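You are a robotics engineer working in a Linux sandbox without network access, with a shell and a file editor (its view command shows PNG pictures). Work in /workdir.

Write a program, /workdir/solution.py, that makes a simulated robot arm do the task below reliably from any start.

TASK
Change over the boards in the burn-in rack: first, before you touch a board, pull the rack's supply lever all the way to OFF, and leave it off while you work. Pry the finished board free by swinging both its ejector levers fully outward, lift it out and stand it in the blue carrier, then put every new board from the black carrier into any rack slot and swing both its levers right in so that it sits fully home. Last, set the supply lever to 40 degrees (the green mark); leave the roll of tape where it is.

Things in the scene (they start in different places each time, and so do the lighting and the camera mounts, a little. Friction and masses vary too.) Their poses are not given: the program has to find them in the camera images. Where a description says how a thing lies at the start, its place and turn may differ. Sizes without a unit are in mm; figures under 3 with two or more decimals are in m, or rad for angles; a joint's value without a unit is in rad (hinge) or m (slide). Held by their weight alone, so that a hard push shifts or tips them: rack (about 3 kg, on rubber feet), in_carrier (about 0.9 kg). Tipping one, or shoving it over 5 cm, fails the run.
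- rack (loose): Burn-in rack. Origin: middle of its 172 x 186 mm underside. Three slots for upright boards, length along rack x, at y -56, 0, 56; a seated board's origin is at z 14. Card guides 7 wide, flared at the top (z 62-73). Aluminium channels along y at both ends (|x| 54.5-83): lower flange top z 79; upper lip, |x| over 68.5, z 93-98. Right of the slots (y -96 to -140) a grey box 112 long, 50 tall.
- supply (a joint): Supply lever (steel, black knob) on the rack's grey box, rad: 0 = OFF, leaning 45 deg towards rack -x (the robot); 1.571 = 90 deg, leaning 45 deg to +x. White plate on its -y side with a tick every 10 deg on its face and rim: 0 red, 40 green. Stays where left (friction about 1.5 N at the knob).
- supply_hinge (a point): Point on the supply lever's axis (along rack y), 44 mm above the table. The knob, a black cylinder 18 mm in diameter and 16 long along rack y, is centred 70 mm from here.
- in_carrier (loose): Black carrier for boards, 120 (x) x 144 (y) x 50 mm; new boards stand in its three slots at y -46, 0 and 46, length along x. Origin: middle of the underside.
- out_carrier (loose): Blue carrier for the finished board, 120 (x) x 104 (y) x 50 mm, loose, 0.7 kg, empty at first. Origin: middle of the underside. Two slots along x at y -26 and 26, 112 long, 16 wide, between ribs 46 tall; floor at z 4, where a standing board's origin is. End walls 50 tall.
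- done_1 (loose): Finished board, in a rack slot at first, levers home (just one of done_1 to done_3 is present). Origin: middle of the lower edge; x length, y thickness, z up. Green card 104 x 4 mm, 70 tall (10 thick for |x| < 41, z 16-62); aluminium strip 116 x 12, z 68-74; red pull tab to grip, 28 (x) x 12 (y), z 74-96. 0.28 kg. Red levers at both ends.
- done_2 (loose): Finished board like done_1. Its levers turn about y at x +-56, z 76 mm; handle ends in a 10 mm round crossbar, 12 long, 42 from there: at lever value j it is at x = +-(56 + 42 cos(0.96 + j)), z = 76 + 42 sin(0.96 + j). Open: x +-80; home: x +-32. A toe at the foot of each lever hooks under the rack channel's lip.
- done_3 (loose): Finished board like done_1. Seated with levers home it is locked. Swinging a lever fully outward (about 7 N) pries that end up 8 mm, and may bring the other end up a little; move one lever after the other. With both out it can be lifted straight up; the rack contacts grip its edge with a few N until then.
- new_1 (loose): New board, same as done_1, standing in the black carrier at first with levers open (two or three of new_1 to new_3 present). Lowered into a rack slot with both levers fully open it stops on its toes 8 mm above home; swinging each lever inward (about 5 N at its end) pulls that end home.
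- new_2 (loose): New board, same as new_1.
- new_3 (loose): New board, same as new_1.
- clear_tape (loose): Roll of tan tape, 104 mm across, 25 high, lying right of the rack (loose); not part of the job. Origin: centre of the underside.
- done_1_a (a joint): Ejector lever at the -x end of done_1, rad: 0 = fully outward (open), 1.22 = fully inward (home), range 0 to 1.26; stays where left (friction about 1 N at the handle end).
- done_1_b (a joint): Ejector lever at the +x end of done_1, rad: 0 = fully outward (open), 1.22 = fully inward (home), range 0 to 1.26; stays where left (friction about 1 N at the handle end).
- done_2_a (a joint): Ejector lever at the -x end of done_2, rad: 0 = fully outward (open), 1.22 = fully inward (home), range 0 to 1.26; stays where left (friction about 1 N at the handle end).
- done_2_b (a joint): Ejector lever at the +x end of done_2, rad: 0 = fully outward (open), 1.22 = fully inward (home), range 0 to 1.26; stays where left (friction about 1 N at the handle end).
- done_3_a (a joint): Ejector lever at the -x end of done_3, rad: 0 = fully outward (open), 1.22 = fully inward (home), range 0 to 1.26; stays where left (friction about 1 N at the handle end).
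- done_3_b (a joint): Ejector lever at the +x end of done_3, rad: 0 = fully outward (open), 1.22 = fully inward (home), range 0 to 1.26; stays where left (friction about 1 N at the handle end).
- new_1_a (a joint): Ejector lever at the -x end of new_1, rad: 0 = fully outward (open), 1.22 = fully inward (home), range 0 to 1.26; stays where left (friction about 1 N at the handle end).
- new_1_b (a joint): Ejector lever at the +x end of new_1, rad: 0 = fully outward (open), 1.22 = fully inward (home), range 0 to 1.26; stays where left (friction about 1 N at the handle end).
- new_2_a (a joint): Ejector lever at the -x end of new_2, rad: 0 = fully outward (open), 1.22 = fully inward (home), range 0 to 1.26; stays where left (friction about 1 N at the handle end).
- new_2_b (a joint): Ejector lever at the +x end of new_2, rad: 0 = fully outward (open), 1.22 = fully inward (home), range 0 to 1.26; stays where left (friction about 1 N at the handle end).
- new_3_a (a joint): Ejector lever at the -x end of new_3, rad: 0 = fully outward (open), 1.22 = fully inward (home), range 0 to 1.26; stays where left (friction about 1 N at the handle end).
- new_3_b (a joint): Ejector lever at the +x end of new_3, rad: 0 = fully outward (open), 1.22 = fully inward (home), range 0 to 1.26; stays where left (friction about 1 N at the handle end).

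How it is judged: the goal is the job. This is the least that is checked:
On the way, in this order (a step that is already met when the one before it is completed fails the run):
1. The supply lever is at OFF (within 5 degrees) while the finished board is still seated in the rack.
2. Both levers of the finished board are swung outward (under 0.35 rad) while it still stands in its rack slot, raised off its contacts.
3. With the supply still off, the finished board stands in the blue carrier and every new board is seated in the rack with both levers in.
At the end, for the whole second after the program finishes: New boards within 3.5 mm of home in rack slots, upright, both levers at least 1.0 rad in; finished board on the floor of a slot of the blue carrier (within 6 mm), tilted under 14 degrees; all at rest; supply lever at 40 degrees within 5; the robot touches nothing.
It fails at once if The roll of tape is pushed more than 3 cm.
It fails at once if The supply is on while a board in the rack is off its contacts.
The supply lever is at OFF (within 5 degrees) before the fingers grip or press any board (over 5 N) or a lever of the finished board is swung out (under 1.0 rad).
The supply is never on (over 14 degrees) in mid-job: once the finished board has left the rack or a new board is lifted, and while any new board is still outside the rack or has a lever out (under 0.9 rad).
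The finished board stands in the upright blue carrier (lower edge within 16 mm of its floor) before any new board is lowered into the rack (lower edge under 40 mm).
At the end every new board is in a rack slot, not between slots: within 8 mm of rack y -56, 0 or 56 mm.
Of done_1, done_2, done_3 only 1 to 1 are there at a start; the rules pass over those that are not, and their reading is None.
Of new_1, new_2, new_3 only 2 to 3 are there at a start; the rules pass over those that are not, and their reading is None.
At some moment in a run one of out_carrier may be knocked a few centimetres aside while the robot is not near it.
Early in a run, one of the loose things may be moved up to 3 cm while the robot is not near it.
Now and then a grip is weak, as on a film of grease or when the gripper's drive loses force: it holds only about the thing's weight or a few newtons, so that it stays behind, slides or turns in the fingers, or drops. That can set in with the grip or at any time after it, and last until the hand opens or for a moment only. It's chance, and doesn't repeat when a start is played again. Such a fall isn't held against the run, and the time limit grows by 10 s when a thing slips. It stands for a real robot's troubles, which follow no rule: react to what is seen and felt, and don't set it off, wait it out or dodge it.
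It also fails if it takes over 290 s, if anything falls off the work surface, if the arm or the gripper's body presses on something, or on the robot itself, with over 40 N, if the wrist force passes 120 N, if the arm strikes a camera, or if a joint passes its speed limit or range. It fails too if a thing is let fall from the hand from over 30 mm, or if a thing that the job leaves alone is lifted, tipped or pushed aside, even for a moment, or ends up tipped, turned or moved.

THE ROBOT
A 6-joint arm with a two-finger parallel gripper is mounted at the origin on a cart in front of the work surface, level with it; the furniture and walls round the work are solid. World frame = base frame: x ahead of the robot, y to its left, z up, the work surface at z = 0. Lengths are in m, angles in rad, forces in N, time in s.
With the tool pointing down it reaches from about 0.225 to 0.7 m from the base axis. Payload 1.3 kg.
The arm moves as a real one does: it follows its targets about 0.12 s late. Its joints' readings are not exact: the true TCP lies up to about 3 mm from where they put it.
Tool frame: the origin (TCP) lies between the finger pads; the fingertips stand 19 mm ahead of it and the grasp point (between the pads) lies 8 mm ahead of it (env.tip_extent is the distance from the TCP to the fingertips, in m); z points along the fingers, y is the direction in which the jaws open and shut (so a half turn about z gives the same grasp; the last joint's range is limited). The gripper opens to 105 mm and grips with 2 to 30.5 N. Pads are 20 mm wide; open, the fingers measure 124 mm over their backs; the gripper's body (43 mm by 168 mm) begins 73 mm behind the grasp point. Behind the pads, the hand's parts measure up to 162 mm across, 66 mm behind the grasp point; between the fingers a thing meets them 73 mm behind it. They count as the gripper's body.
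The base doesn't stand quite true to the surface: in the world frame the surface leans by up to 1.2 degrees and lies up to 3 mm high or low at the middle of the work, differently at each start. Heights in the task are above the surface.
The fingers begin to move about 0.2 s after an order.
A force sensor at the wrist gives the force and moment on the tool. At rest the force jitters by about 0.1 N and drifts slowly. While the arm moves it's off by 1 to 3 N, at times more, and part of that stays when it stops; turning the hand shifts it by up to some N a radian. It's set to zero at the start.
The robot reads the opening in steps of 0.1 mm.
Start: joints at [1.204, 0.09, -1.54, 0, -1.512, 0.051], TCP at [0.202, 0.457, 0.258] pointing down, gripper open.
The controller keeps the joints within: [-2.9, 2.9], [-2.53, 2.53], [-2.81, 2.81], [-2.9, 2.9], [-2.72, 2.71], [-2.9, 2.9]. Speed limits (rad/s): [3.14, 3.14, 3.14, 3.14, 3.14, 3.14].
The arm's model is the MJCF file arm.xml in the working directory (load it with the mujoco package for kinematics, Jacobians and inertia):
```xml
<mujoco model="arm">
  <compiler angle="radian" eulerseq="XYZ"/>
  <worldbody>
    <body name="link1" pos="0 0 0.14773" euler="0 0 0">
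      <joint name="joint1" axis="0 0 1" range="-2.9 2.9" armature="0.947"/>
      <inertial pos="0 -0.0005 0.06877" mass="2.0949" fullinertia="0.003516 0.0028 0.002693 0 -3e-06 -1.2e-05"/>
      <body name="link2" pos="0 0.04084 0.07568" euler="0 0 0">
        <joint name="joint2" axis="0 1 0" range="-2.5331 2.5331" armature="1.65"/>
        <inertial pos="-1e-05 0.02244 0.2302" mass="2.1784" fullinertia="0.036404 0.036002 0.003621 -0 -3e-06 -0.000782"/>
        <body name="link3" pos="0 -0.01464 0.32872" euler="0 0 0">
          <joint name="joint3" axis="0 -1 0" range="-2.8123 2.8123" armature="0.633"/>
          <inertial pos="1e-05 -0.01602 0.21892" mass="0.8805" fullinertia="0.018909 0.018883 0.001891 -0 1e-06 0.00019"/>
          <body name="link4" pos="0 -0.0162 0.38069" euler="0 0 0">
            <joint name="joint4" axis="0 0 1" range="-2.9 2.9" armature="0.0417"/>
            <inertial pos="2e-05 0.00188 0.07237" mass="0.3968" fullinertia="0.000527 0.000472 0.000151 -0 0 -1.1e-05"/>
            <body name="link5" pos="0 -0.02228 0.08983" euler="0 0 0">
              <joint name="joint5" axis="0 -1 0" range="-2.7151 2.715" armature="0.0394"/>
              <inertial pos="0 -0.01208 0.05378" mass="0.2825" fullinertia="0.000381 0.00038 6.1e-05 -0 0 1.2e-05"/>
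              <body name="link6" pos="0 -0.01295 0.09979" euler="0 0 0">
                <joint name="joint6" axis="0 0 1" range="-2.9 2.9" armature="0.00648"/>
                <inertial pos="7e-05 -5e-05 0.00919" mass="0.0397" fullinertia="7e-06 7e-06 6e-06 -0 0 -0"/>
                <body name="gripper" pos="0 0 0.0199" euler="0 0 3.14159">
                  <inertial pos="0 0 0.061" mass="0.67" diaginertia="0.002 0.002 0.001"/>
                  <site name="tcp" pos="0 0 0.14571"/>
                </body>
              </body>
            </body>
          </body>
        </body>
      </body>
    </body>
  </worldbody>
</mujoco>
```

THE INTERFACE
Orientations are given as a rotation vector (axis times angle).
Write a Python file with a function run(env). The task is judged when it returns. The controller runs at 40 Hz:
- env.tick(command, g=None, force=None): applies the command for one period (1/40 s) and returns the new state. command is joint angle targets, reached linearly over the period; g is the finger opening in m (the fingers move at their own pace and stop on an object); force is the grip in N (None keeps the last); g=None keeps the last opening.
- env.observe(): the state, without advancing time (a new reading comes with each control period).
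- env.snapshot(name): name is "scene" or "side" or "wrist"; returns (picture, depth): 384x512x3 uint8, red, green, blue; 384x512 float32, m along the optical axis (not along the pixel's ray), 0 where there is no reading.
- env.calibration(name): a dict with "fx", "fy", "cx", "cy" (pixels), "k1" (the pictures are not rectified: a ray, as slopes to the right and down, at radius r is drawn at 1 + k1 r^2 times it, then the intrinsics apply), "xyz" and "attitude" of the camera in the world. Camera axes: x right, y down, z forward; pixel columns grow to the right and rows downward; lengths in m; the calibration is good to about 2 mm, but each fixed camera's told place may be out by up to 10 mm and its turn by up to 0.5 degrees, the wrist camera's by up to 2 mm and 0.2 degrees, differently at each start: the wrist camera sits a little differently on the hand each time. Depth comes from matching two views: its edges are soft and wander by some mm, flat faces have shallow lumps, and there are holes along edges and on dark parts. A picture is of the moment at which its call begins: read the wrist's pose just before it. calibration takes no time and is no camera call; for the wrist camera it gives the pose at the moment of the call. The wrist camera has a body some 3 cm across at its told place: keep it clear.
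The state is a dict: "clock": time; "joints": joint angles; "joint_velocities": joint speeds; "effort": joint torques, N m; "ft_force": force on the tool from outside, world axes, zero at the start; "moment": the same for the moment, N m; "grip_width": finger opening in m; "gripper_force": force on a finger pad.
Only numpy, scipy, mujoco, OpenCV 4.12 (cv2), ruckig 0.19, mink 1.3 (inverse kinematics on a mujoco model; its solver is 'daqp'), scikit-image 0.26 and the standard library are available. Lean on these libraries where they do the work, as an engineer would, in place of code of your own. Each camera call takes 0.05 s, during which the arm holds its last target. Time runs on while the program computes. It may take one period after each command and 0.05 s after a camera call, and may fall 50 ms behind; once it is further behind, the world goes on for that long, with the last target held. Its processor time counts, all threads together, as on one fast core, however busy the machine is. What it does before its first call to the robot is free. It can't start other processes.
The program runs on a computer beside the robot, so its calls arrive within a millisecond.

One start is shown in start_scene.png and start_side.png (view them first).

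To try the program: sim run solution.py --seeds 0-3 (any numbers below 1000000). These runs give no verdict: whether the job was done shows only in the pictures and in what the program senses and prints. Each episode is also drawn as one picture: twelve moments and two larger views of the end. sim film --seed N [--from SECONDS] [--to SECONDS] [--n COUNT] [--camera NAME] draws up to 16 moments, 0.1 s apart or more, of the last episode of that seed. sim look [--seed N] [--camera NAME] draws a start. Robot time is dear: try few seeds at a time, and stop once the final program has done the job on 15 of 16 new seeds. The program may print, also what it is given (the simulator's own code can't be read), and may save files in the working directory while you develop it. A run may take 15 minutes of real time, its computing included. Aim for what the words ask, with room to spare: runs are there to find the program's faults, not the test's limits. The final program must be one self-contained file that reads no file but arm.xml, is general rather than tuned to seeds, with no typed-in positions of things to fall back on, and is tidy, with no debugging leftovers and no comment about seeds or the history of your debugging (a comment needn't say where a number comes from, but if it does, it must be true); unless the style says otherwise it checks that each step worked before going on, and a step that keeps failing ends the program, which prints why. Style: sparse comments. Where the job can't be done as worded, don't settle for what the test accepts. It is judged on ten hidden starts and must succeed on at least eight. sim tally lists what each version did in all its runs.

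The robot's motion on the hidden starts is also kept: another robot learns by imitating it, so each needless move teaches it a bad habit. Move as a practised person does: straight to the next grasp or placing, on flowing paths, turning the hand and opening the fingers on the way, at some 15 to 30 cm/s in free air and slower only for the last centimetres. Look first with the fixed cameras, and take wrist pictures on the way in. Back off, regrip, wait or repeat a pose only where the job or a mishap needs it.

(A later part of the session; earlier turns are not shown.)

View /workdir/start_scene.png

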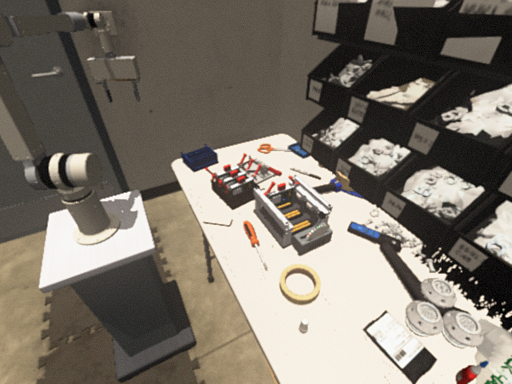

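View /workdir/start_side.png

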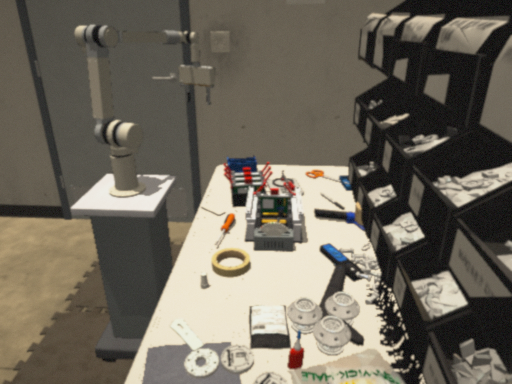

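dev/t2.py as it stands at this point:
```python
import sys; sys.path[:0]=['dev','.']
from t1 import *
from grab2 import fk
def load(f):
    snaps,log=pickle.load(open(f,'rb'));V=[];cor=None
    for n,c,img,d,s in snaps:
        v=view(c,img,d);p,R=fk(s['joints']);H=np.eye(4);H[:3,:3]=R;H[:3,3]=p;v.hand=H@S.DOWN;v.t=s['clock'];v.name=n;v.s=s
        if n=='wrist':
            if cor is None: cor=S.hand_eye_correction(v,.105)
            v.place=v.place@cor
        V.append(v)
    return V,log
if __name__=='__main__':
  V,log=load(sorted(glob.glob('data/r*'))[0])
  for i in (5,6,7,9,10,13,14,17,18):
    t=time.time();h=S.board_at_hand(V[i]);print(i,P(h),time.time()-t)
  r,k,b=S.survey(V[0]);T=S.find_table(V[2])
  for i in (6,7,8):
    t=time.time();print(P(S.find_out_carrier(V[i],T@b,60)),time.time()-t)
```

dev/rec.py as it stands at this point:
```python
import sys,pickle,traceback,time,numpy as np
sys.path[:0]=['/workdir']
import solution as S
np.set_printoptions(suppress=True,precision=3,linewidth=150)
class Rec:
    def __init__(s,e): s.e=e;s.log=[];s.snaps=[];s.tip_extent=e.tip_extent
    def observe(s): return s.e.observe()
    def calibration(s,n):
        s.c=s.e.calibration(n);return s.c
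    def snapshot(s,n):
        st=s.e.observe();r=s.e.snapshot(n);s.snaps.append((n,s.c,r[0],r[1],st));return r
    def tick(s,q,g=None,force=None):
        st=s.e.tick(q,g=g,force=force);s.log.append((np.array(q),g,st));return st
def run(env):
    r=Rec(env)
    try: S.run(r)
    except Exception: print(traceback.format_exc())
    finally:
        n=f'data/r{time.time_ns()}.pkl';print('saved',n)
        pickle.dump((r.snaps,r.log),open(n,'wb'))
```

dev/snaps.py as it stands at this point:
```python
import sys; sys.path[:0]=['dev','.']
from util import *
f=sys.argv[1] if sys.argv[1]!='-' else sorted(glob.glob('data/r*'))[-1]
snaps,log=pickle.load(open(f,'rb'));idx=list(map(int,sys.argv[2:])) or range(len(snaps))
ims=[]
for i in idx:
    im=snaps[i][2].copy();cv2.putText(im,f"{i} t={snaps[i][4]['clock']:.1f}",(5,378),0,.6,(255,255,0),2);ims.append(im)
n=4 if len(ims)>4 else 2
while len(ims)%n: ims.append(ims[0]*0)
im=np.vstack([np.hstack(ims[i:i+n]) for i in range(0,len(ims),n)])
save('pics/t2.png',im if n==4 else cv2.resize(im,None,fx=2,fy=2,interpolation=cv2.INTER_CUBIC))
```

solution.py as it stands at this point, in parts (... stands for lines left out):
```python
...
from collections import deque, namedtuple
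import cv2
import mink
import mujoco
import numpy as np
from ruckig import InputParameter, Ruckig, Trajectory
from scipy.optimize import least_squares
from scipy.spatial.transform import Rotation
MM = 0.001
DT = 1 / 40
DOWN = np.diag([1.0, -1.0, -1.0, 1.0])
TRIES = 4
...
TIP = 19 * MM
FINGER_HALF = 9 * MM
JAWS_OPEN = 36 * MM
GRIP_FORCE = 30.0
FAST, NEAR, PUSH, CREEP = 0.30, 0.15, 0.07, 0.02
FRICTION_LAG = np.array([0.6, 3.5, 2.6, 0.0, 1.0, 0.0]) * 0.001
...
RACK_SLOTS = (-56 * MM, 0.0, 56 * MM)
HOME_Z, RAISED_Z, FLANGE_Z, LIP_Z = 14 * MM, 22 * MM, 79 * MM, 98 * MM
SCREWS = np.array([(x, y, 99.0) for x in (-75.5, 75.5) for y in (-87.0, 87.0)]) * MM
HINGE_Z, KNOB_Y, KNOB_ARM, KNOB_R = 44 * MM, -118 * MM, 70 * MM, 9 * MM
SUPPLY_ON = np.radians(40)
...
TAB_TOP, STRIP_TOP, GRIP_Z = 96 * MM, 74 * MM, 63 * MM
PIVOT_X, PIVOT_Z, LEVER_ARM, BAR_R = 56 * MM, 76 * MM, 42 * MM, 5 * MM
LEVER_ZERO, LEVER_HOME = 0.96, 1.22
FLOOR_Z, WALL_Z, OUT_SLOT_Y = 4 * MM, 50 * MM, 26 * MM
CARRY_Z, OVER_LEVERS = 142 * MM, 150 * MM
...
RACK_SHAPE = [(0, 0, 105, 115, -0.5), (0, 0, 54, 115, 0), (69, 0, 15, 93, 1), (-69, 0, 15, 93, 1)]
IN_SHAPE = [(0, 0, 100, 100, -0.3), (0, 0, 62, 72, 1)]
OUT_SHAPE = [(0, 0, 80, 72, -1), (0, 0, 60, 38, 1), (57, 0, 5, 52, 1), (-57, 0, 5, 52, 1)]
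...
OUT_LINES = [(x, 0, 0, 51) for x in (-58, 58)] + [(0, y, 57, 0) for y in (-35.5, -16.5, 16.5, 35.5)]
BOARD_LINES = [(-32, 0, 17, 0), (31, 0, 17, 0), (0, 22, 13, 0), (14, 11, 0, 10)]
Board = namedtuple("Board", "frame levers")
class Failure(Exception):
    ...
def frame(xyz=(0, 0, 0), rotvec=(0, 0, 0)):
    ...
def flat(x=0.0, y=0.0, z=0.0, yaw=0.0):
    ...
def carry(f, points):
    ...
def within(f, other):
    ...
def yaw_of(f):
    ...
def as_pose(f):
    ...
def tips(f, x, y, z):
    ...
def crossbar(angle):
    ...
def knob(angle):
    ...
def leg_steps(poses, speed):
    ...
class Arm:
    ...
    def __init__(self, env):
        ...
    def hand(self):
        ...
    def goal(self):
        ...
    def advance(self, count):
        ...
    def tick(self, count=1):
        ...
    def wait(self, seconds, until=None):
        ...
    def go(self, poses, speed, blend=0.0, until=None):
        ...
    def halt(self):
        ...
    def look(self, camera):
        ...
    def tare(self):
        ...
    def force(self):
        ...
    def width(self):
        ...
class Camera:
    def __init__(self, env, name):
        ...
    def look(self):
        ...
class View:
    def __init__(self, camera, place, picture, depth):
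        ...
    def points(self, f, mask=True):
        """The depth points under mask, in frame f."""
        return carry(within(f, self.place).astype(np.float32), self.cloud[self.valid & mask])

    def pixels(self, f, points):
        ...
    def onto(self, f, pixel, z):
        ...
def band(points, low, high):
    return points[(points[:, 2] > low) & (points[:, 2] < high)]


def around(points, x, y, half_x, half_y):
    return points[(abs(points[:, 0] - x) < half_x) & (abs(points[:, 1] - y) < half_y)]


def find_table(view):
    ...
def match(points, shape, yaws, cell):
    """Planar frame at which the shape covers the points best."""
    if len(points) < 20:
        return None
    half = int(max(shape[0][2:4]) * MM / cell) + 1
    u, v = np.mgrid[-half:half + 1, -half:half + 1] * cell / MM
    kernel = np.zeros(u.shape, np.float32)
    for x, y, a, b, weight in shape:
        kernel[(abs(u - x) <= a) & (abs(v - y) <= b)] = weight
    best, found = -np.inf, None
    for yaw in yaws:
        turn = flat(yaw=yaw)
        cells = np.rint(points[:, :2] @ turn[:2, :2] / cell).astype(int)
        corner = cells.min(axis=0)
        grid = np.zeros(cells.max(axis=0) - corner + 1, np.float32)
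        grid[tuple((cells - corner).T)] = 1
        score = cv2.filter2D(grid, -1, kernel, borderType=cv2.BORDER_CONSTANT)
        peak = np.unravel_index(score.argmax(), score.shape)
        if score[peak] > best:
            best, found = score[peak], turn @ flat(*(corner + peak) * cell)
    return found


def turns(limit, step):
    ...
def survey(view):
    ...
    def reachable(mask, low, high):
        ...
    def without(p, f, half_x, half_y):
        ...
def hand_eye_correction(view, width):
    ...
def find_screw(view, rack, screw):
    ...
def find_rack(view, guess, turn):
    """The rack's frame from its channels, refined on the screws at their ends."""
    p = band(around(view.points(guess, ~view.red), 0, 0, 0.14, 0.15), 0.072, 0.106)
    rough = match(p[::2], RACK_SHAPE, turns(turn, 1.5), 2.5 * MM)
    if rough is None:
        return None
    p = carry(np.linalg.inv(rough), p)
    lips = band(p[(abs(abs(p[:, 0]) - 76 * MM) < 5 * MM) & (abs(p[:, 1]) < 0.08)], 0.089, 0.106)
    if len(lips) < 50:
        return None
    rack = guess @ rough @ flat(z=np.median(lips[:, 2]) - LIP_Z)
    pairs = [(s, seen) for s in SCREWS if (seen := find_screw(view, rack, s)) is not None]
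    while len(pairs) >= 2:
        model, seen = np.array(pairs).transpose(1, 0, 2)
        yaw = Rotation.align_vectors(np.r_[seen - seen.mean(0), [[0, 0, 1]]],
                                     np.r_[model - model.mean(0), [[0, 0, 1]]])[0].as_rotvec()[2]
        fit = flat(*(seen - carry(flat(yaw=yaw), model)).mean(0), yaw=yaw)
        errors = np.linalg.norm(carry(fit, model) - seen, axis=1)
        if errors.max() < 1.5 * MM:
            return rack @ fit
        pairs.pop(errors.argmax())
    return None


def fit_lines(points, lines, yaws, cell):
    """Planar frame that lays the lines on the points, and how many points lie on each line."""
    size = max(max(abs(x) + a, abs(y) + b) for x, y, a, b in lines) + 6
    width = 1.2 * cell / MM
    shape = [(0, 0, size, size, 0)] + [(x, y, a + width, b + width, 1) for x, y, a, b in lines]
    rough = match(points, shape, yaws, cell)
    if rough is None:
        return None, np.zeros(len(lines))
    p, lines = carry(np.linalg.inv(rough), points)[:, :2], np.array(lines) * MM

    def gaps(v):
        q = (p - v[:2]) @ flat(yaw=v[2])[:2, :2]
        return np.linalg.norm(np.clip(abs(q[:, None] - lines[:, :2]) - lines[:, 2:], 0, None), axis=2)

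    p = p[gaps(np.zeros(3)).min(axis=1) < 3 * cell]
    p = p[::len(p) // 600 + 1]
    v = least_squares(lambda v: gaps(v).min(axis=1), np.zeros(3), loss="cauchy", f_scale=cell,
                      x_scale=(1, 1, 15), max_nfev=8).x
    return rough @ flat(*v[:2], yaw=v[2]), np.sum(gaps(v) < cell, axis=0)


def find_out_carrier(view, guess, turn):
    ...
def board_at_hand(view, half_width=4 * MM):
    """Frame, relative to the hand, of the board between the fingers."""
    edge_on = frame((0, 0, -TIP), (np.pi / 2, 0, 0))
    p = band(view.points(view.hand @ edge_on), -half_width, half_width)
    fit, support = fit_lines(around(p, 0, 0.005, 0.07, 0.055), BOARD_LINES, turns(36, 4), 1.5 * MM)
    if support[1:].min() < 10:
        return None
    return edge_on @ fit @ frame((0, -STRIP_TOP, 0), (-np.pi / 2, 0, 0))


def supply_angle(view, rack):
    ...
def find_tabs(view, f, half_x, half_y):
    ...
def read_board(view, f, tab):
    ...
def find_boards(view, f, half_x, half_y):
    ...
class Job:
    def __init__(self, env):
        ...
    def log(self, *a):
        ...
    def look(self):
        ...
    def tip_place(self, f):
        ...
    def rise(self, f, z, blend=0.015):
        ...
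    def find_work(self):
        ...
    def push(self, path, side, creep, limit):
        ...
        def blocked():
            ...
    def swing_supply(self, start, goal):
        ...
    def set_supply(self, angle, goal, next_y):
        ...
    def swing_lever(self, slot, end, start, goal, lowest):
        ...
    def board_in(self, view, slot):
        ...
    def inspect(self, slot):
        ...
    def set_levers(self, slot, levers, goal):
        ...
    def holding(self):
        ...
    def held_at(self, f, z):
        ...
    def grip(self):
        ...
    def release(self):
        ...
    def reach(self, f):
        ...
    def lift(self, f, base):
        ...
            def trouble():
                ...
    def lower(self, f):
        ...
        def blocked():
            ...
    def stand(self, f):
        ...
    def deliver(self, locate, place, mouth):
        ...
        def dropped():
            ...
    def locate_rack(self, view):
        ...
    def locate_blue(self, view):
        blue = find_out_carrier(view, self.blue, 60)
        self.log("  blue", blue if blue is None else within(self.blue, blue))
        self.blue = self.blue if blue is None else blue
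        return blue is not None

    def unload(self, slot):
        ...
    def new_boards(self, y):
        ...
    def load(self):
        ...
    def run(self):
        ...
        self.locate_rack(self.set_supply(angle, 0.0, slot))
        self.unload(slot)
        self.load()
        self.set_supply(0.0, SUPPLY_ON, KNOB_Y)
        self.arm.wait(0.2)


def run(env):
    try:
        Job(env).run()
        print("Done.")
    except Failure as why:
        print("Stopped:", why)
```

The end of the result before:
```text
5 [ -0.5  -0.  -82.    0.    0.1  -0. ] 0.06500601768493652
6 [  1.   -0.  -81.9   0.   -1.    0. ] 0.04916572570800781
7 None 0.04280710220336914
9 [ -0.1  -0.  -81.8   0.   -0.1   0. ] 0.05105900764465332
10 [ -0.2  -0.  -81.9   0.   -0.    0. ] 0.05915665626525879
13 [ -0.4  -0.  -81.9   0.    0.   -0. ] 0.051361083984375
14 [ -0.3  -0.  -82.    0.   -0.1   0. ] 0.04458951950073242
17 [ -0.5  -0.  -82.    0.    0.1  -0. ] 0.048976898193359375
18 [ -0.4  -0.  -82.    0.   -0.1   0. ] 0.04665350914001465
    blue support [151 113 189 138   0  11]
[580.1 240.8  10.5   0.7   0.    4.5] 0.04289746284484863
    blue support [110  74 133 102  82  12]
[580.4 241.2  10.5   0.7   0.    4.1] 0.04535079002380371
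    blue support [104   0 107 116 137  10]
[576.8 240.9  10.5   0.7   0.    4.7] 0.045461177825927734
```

```bash
cd /workdir; cat > dev/edit2.py <<'E'
s=open('solution.py').read()
s=s.replace('''        return carry(within(f, self.place).astype(np.float32), self.cloud[self.valid & mask])''','''        chosen = self.cloud.reshape(-1, 3).take(np.flatnonzero(self.valid & mask), axis=0)
        return carry(within(f, self.place).astype(np.float32), chosen)''')
s=s.replace('''    return points[(points[:, 2] > low) & (points[:, 2] < high)]''','''    return points.compress((points[:, 2] > low) & (points[:, 2] < high), axis=0)''')
s=s.replace('''    return points[(abs(points[:, 0] - x) < half_x) & (abs(points[:, 1] - y) < half_y)]''','''    return points.compress((abs(points[:, 0] - x) < half_x) & (abs(points[:, 1] - y) < half_y), axis=0)''')
s=s.replace('''    best, found = -np.inf, None
''','''    best, found, points = -np.inf, None, points[::len(points) // 4000 + 1]
''').replace('match(p[::2], RACK','match(p, RACK')
s=s.replace('''        return np.linalg.norm(np.clip(abs(q[:, None] - lines[:, :2]) - lines[:, 2:], 0, None), axis=2)''','''        return np.hypot(*(np.maximum(abs(q[:, i, None] - lines[:, i]) - lines[:, 2 + i], 0) for i in (0, 1)))''')
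open('solution.py','w').write(s)
E
python dev/edit2.py; OMP_NUM_THREADS=1 OPENBLAS_NUM_THREADS=1 python -m cProfile -s tottime dev/t2.py | head -40
```

```text
5 [ -0.5  -0.  -82.    0.    0.1  -0. ] 0.05681180953979492
6 [  1.   -0.  -81.9   0.   -1.    0. ] 0.0660257339477539
7 None 0.04528403282165527
9 [ -0.1  -0.  -81.8   0.   -0.1   0. ] 0.057206153869628906
10 [ -0.2  -0.  -81.9   0.   -0.    0. ] 0.06057858467102051
13 [ -0.4  -0.  -81.9   0.    0.   -0. ] 0.05710434913635254
14 [ -0.3  -0.  -82.    0.   -0.1   0. ] 0.05543255805969238
17 [ -0.5  -0.  -82.    0.    0.1  -0. ] 0.05073404312133789
18 [ -0.4  -0.  -82.    0.   -0.1   0. ] 0.05289769172668457
    blue support [151 113 189 138   0  11]
[580.1 240.8  10.5   0.7   0.    4.5] 0.04522299766540527
    blue support [110  74 133 102  82  12]
[580.4 241.2  10.5   0.7   0.    4.1] 0.053711891174316406
    blue support [104   0 107 116 137  10]
[576.8 240.9  10.5   0.7   0.    4.7] 0.052353620529174805
         679592 function calls (661899 primitive calls) in 2.550 seconds

   Ordered by: internal time

   ncalls  tottime  percall  cumtime  percall filename:lineno(function)
       21    0.380    0.018    0.380    0.018 {undistortPoints}
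      319    0.362    0.001    0.362    0.001 {filter2D}
   100/97    0.112    0.001    0.119    0.001 {built-in method _imp.create_dynamic}
      566    0.093    0.000    0.093    0.000 {built-in method marshal.loads}
      335    0.069    0.000    0.069    0.000 {method 'reshape' of 'numpy.ndarray' objects}
       21    0.068    0.003    0.129    0.006 solution.py:224(__init__)
   100/58    0.067    0.001    0.460    0.008 {built-in method _imp.exec_dynamic}
       15    0.053    0.004    0.486    0.032 solution.py:271(match)
     1830    0.050    0.000    0.050    0.000 {method 'reduce' of 'numpy.ufunc' objects}
        1    0.049    0.049    0.049    0.049 {built-in method _pickle.load}
       21    0.043    0.002    0.043    0.002 {split}
       36    0.042    0.001    0.054    0.001 _index_tricks_impl.py:147(__getitem__)
       21    0.039    0.002    0.040    0.002 _shape_base_impl.py:676(dstack)
       32    0.038    0.001    0.038    0.001 solution.py:72(carry)
     1030    0.038    0.000    0.038    0.000 {method 'astype' of 'numpy.ndarray' objects}
      566    0.035    0.000    0.129    0.000 <frozen importlib._bootstrap_external>:779(_compile_bytecode)
      245    0.032    0.000    0.032    0.000 {built-in method builtins.eval}
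      845    0.028    0.000    0.036    0.000 solution.py:61(frame)
     1053    0.021    0.000    0.021    0.000 {method 'read' of '_io.BufferedReader' objects}
       46    0.021    0.000    0.021    0.000 {built-in method builtins.compile}
```

```bash
cd /workdir; python - <<'E'
s=open('solution.py').read()
s=s.replace('''    half = int(max(shape[0][2:4]) * MM / cell) + 1
    u, v = np.mgrid[-half:half + 1, -half:half + 1] * cell / MM
''','''    outline = np.abs(shape)
    nu, nv = ((outline[:, :2] + outline[:, 2:4]).max(axis=0) * MM / cell).astype(int)
    u, v = np.mgrid[-nu:nu + 1, -nv:nv + 1] * cell / MM
''')
s=s.replace('''    size = max(max(abs(x) + a, abs(y) + b) for x, y, a, b in lines) + 6
    width = 1.2 * cell / MM
    shape = [(0, 0, size, size, 0)] + [(x, y, a + width, b + width, 1) for x, y, a, b in lines]
    rough = match(points, shape, yaws, cell)
''','''    width = 1.2 * cell / MM
    rough = match(points, [(x, y, a + width, b + width, 1) for x, y, a, b in lines], yaws, cell)
''')
s=s.replace('turns(36, 4), 1.5 * MM','turns(36, 6), 2 * MM').replace('find_out_carrier(view, self.blue, 60)','find_out_carrier(view, self.blue, 48)')
s=s.replace('def run(env):\n','def run(env):\n    cv2.setNumThreads(1)\n')
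open('solution.py','w').write(s)
E
OMP_NUM_THREADS=1 python dev/t2.py; sim run dev/rec.py --seeds 1-2
```

```text
5 [ -0.3  -0.  -82.    0.    0.   -0. ] 0.04074239730834961
6 [  1.2  -0.  -82.    0.   -1.1   0. ] 0.032126665115356445
7 None 0.022089481353759766
9 [ -0.2  -0.  -81.8   0.   -0.    0. ] 0.02989506721496582
10 [ -0.2  -0.  -81.8   0.   -0.1   0. ] 0.020284414291381836
13 [ -0.4  -0.  -81.8   0.    0.1  -0. ] 0.032143354415893555
14 [ -0.3  -0.  -82.    0.   -0.    0. ] 0.02561664581298828
17 [ -0.4  -0.  -81.9   0.   -0.    0. ] 0.030042648315429688
18 [ -0.4  -0.  -81.9   0.   -0.1   0. ] 0.026279449462890625
    blue support [151 113 189 138   0  11]
[580.1 240.8  10.5   0.7   0.    4.5] 0.03631234169006348
    blue support [110  74 133 102  82  12]
[580.4 241.2  10.5   0.7   0.    4.1] 0.04331636428833008
    blue support [104   0 107 116 137  10]
[576.8 240.9  10.5   0.7   0.    4.7] 0.04560494422912598
seed 1: ran (9.72 s)
  peaks (forces smoothed over 0.04 s; joint_speed as a share of its limit): {'wrist_N': 8.91, 'joint_speed': 0.27}
  printed:
    3.3 rack [-0.1  2.7  0.5 -0.   0.  -2.4] [ 575.3 -214.3    2.    -0.     1.     5.6]
    6.0   push [ 7.9  1.5 -2.5] [-4.  0.  0.]
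    7.3 supply None
    7.7 supply None
    8.0 supply None
    8.4 supply None
    Stopped: the supply lever will not stay at 0 degrees
    saved data/r1799220266051145174.pkl
seed 2: ran (29.15 s)
  peaks (forces smoothed over 0.04 s; joint_speed as a share of its limit): {'wrist_N': 20.47, 'joint_speed': 0.27}
  printed:
    3.1 rack [ 4.9 -3.4  0.6  0.  -0.  -0.5] [ 511.5 -209.6    0.4    0.7   -0.2   -4.5]
    6.0   push [ 7.5 -1.8 -2.5] [-4.  0.  0.]
    7.4 supply -0.5
    7.4   rack [-0.1  1.1  0.1 -0.  -0.   0. ]
    9.6   push [-5.2  0.4 -1.5] [ 5.5  0.  -0. ]
    12.2   push [ 3.8 -0.4 -2.1] [-5.5 -0.   0. ]
    13.0 levers [-1.6 -1.8 21.4 -0.  -0.  -0. ] {-1: np.float32(0.039214253), 1: np.float32(0.05397564)}
    14.4   grip 0.011817 29.955572560429573
    15.3   lifted [ 0.4 -0.   1.3  0.  -0.2  0. ] 29.95903216302395
        blue support [100   0 103  22  22  26]
    17.2   blue [ 11.7 -61.7   0.   -0.    0.   -1.2]
    17.2   held [ 0.  -0.  -0.1  0.  -0.1  0. ] 29.959408789873123
        blue support [  0 116 175  45  39  14]
    17.9   blue [-44.7  -1.5  -0.   -0.   -0.    1.7]
    17.9   held [-0.2  0.   0.1 -0.   0.1 -0. ] 29.959048703312874
    19.2   lower [ 2.9  1.6 42.3  0.3 -0.5  0. ] [-4.7 -2.7 25.9]
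        blue support [108   0  23  33  19 191]
    19.9   blue [44.  42.6  0.  -0.  -0.   0.9]
    19.9   held [-0.   0.   0.   0.   0.1 -0. ] 29.968870505690575
        blue support [  0 105 156  27  27  32]
    20.6   blue [-44.8 -41.3  -0.    0.    0.   -0.8]
    20.6   held [-0. -0. -0.  0. -0.  0.] 29.969031438231468
    22.1   lower [ 3.   1.2 42.3  0.2 -0.5  0. ] [-4.4 -3.  25.9]
        blue support [101   0  27  25  23 191]
    22.8   blue [44.7 41.9 -0.   0.   0.   0.5]
    22.8   held [ 0.3  0.   0.1  0.  -0.1  0. ] 29.978420734405518
        blue support [  0 110 154  29  28  26]
    23.5   blue [-45.2 -41.4  -0.    0.   -0.   -0.2]
    23.5   held [-0.1 -0.  -0.  -0.  -0.   0. ] 29.97865229845047
    24.9   lower [ 2.9  1.4 42.3  0.3 -0.5 -0. ] [-4.2 -1.7 25.1]
        blue support [105   0  30  29  26 194]
    25.7   blue [44.8 41.5 -0.   0.  -0.   0. ]
    25.7   held [-0.3  0.   0.   0.   0.2 -0. ] 29.978434592485428
        blue support [  0 112 143  26  29  31]
    26.4   blue [-44.8 -41.6   0.    0.    0.   -0.3]
    26.4   held [ 0.1 -0.  -0.   0.  -0.1  0. ] 29.97862994670868
    27.9   lower [ 2.9  1.3 42.3  0.2 -0.5  0. ] [-5.5 -3.3 25.9]
    Stopped: the board will not go into its slot
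    saved data/r1799220317904857302.pkl
seed 1 drawn, picture: /workdir/pics/film_8_1.png
seed 2 drawn, picture: /workdir/pics/film_8_2.png
2 run
```

```bash
cd /workdir; python dev/snaps.py data/r1799220266051145174.pkl 0 2 3 4; cp pics/t2.png pics/t.png; python dev/snaps.py - 0 6 7 8
```

View /workdir/pics/t.png

View /workdir/pics/t2.png

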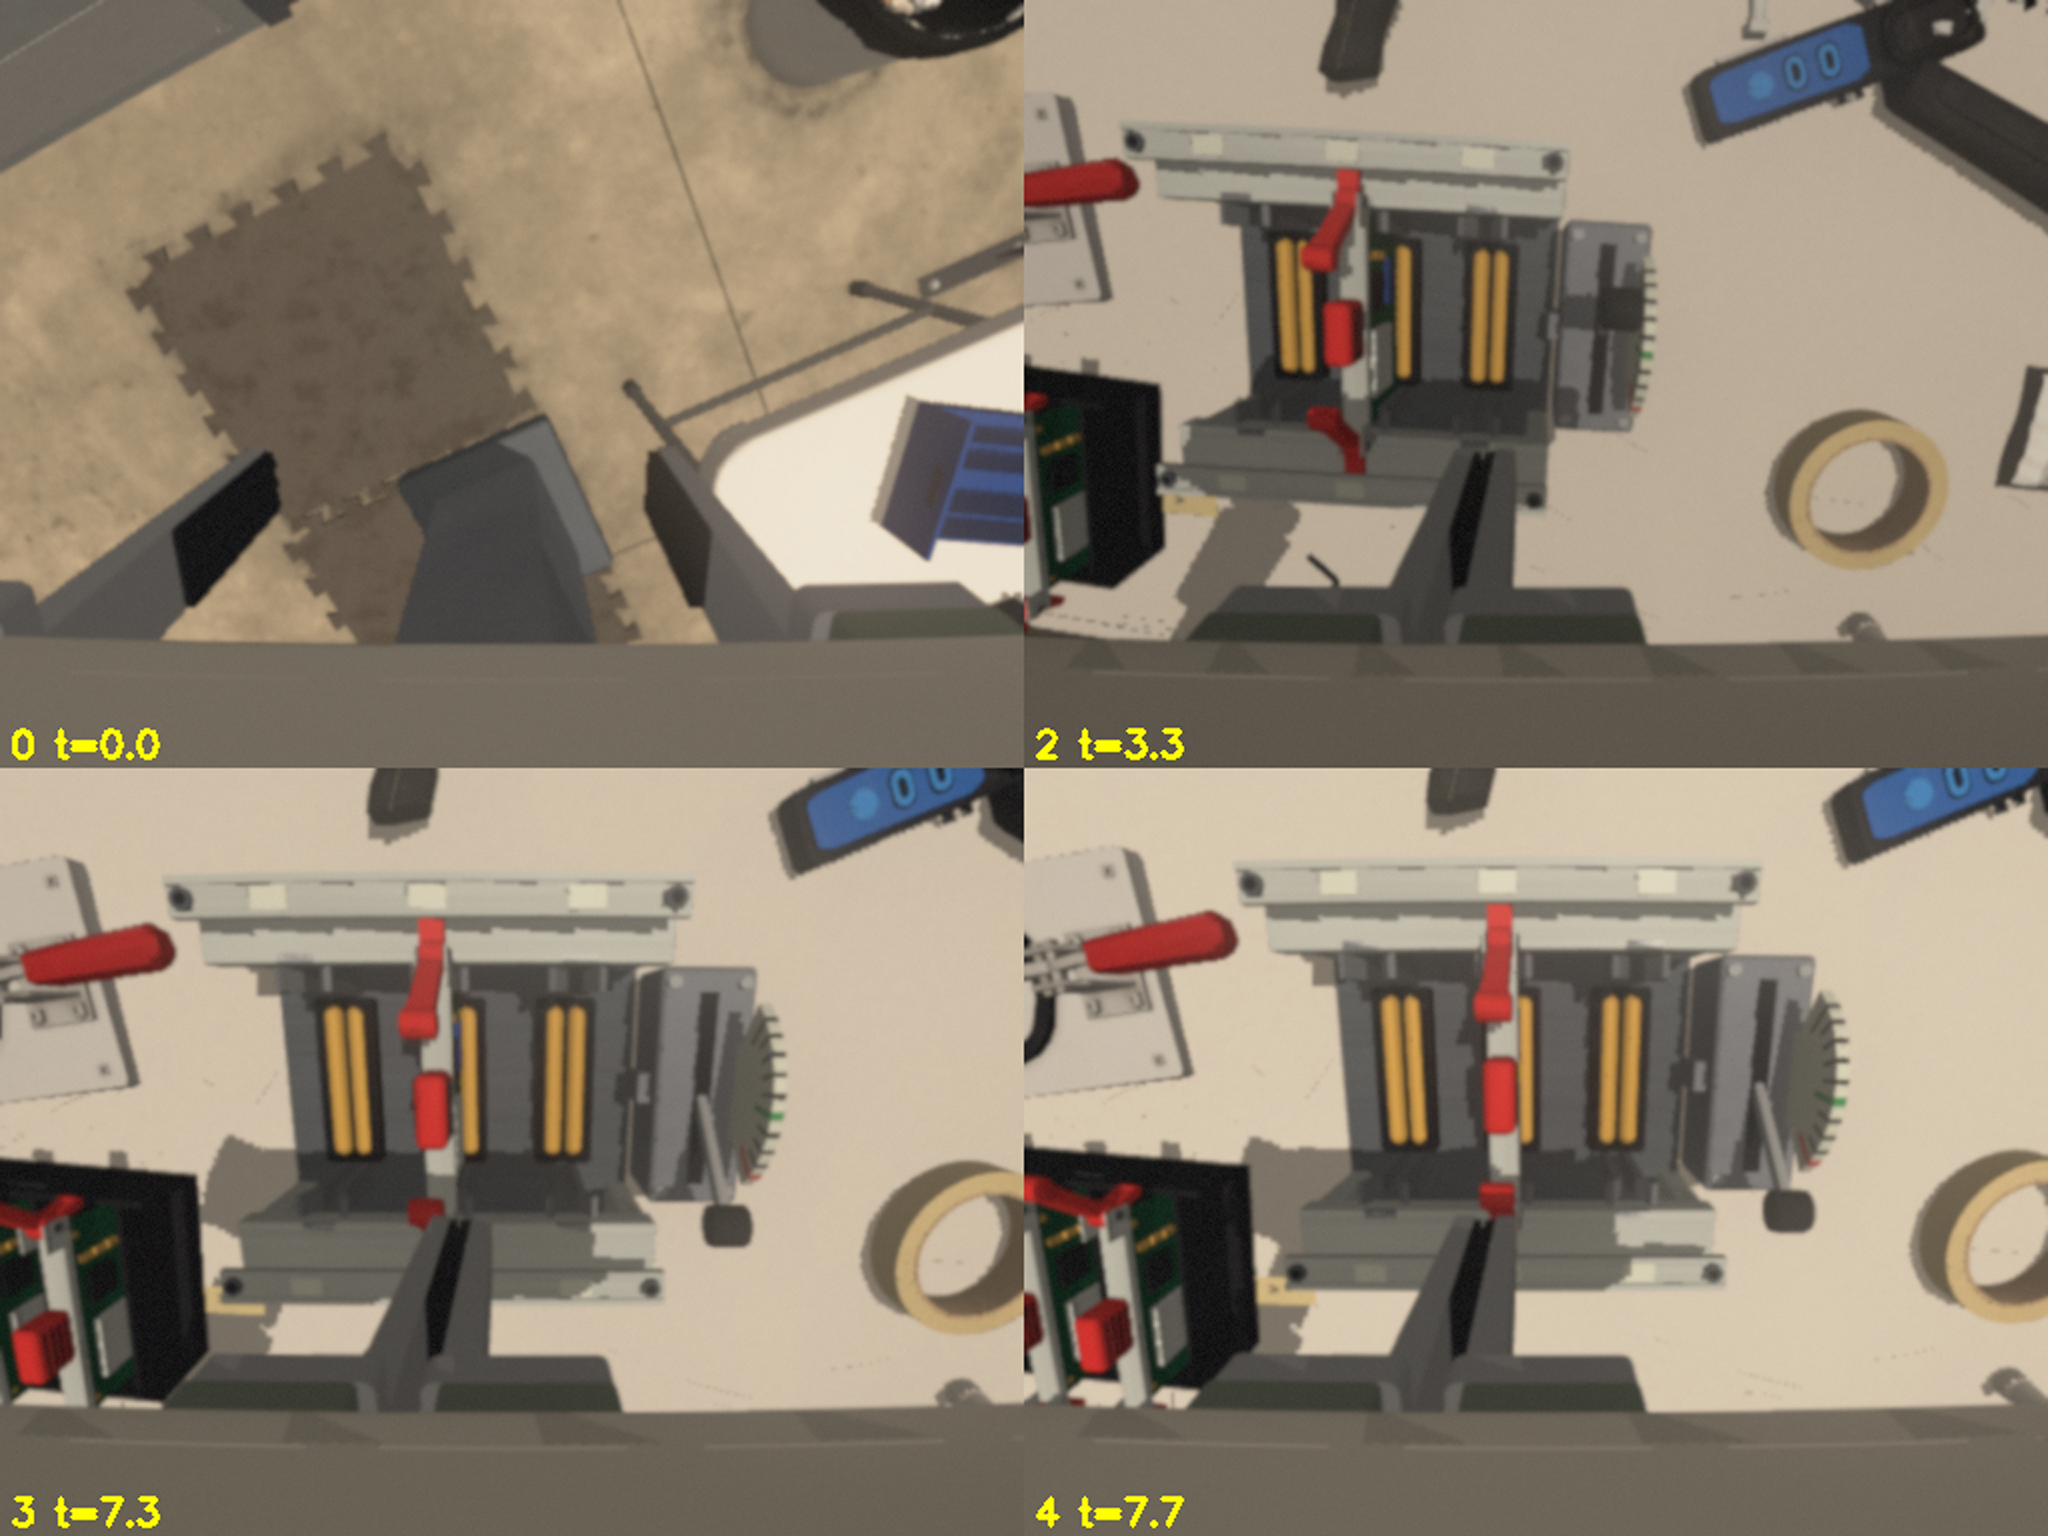

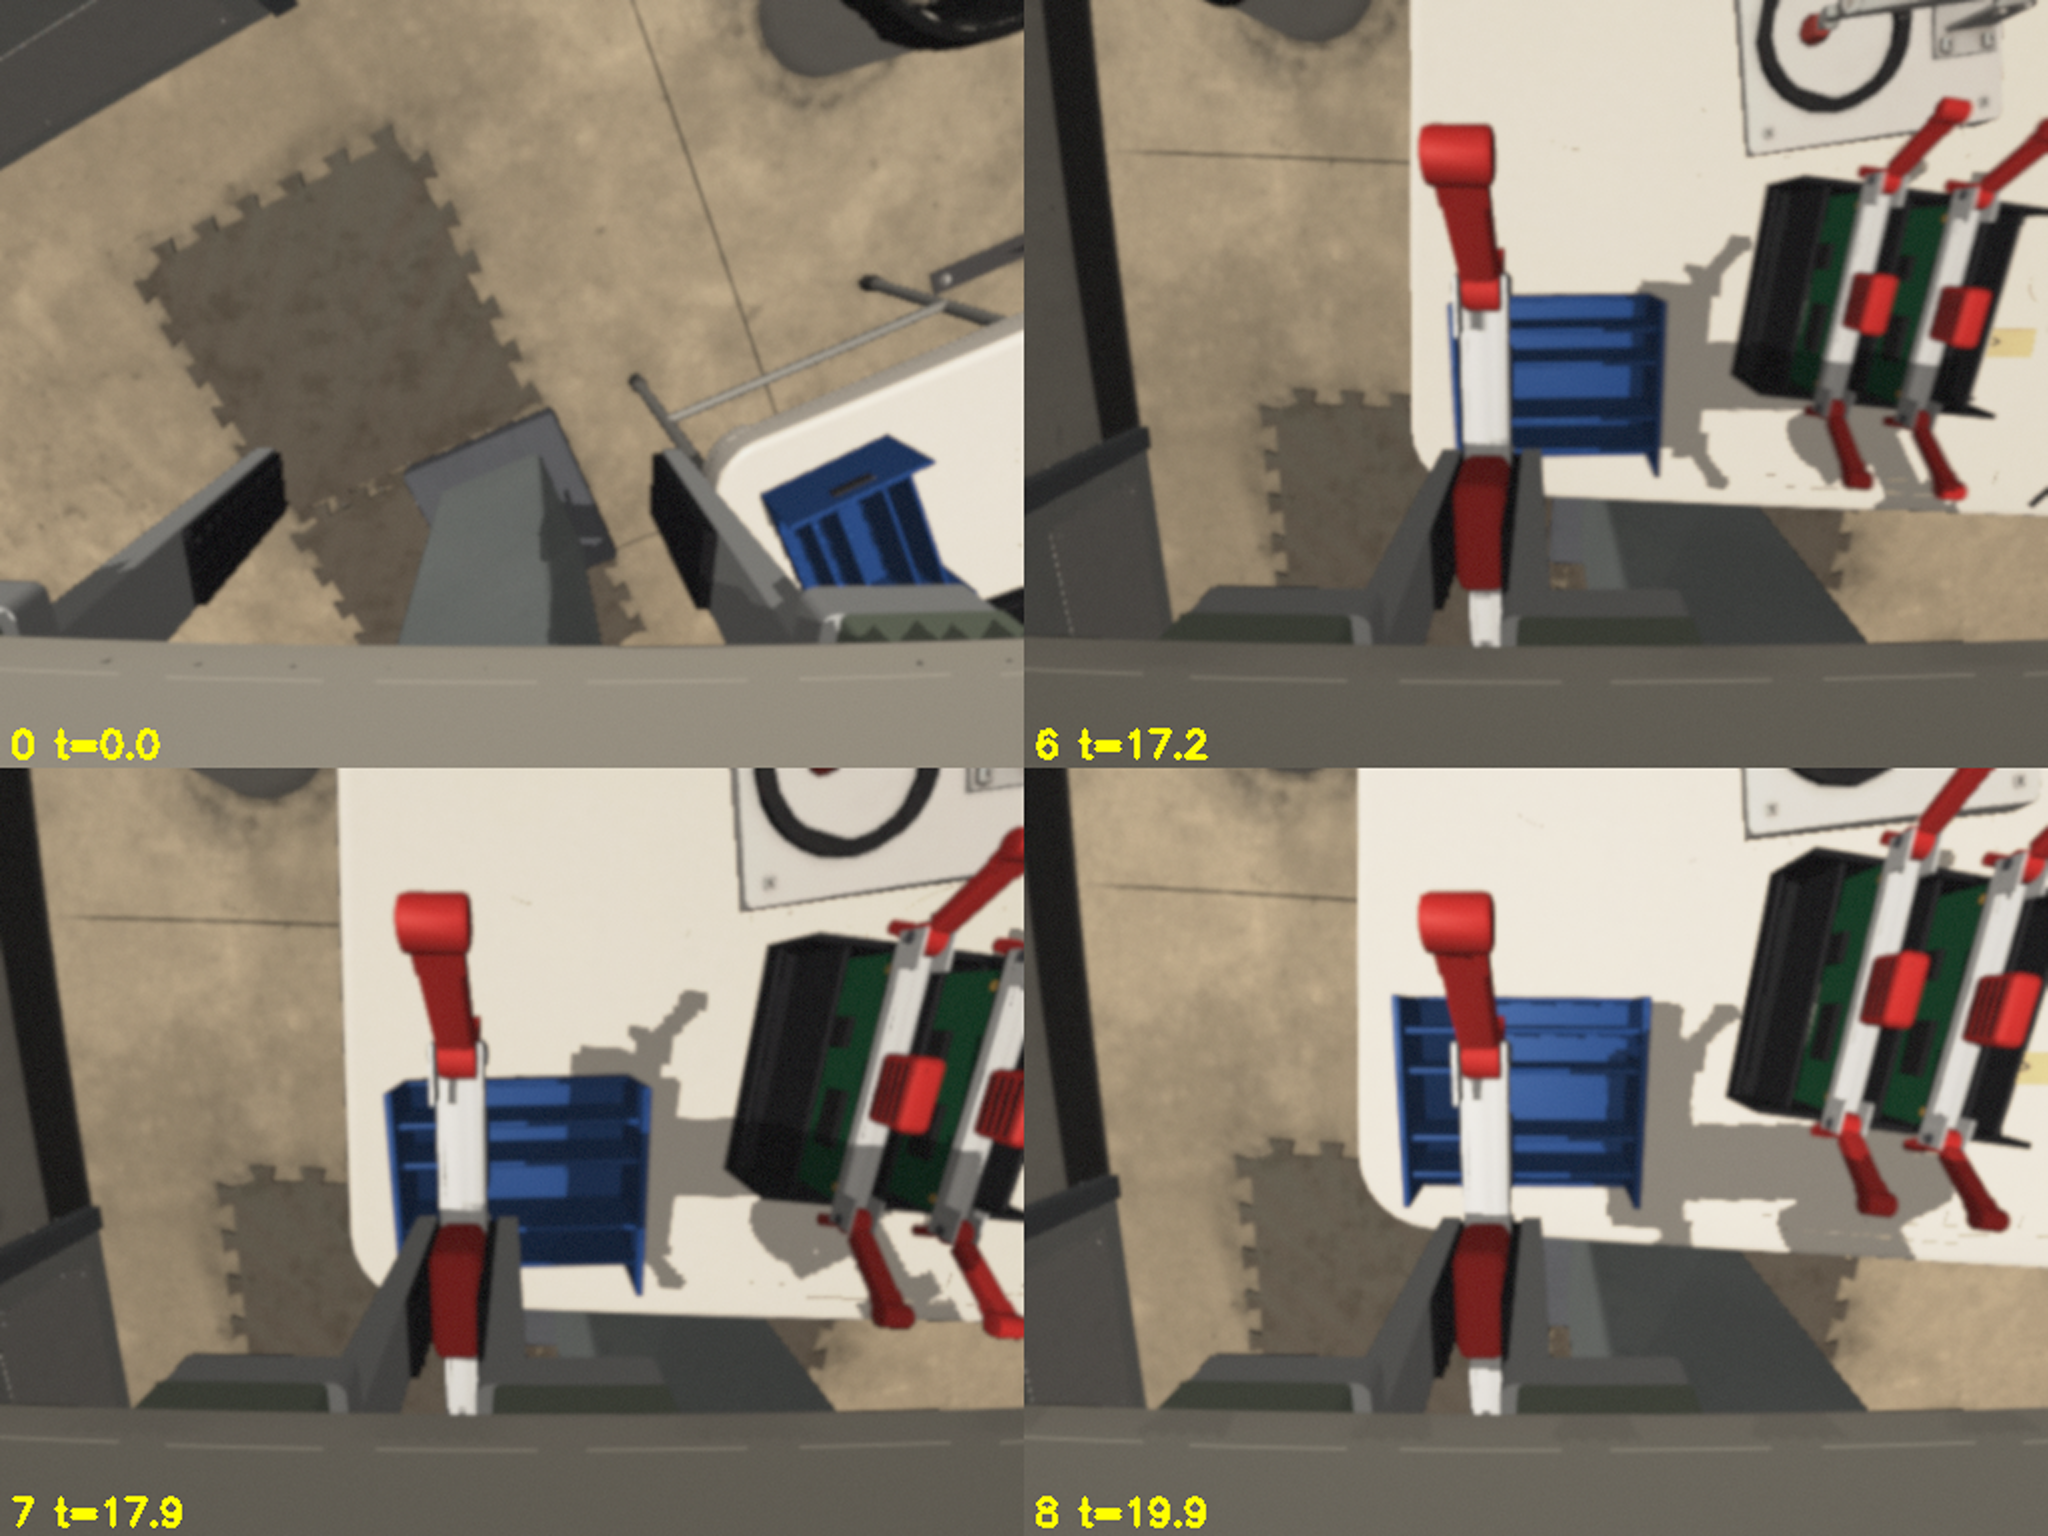

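```bash
cd /workdir; for i in $(seq 4 23); do sim look --seed $i; done > /tmp/l; python - <<'E'
import cv2,numpy as np
fs=[l.split()[-1] for l in open('/tmp/l') if 'picture' in l]
ims=[cv2.resize(cv2.imread(f)[120:280,150:350],None,fx=2,fy=2,interpolation=cv2.INTER_CUBIC) for f in fs]
cv2.imwrite('pics/t.png',np.vstack([np.hstack(ims[i:i+5]) for i in range(0,20,5)]))
E
```

View /workdir/pics/t.png

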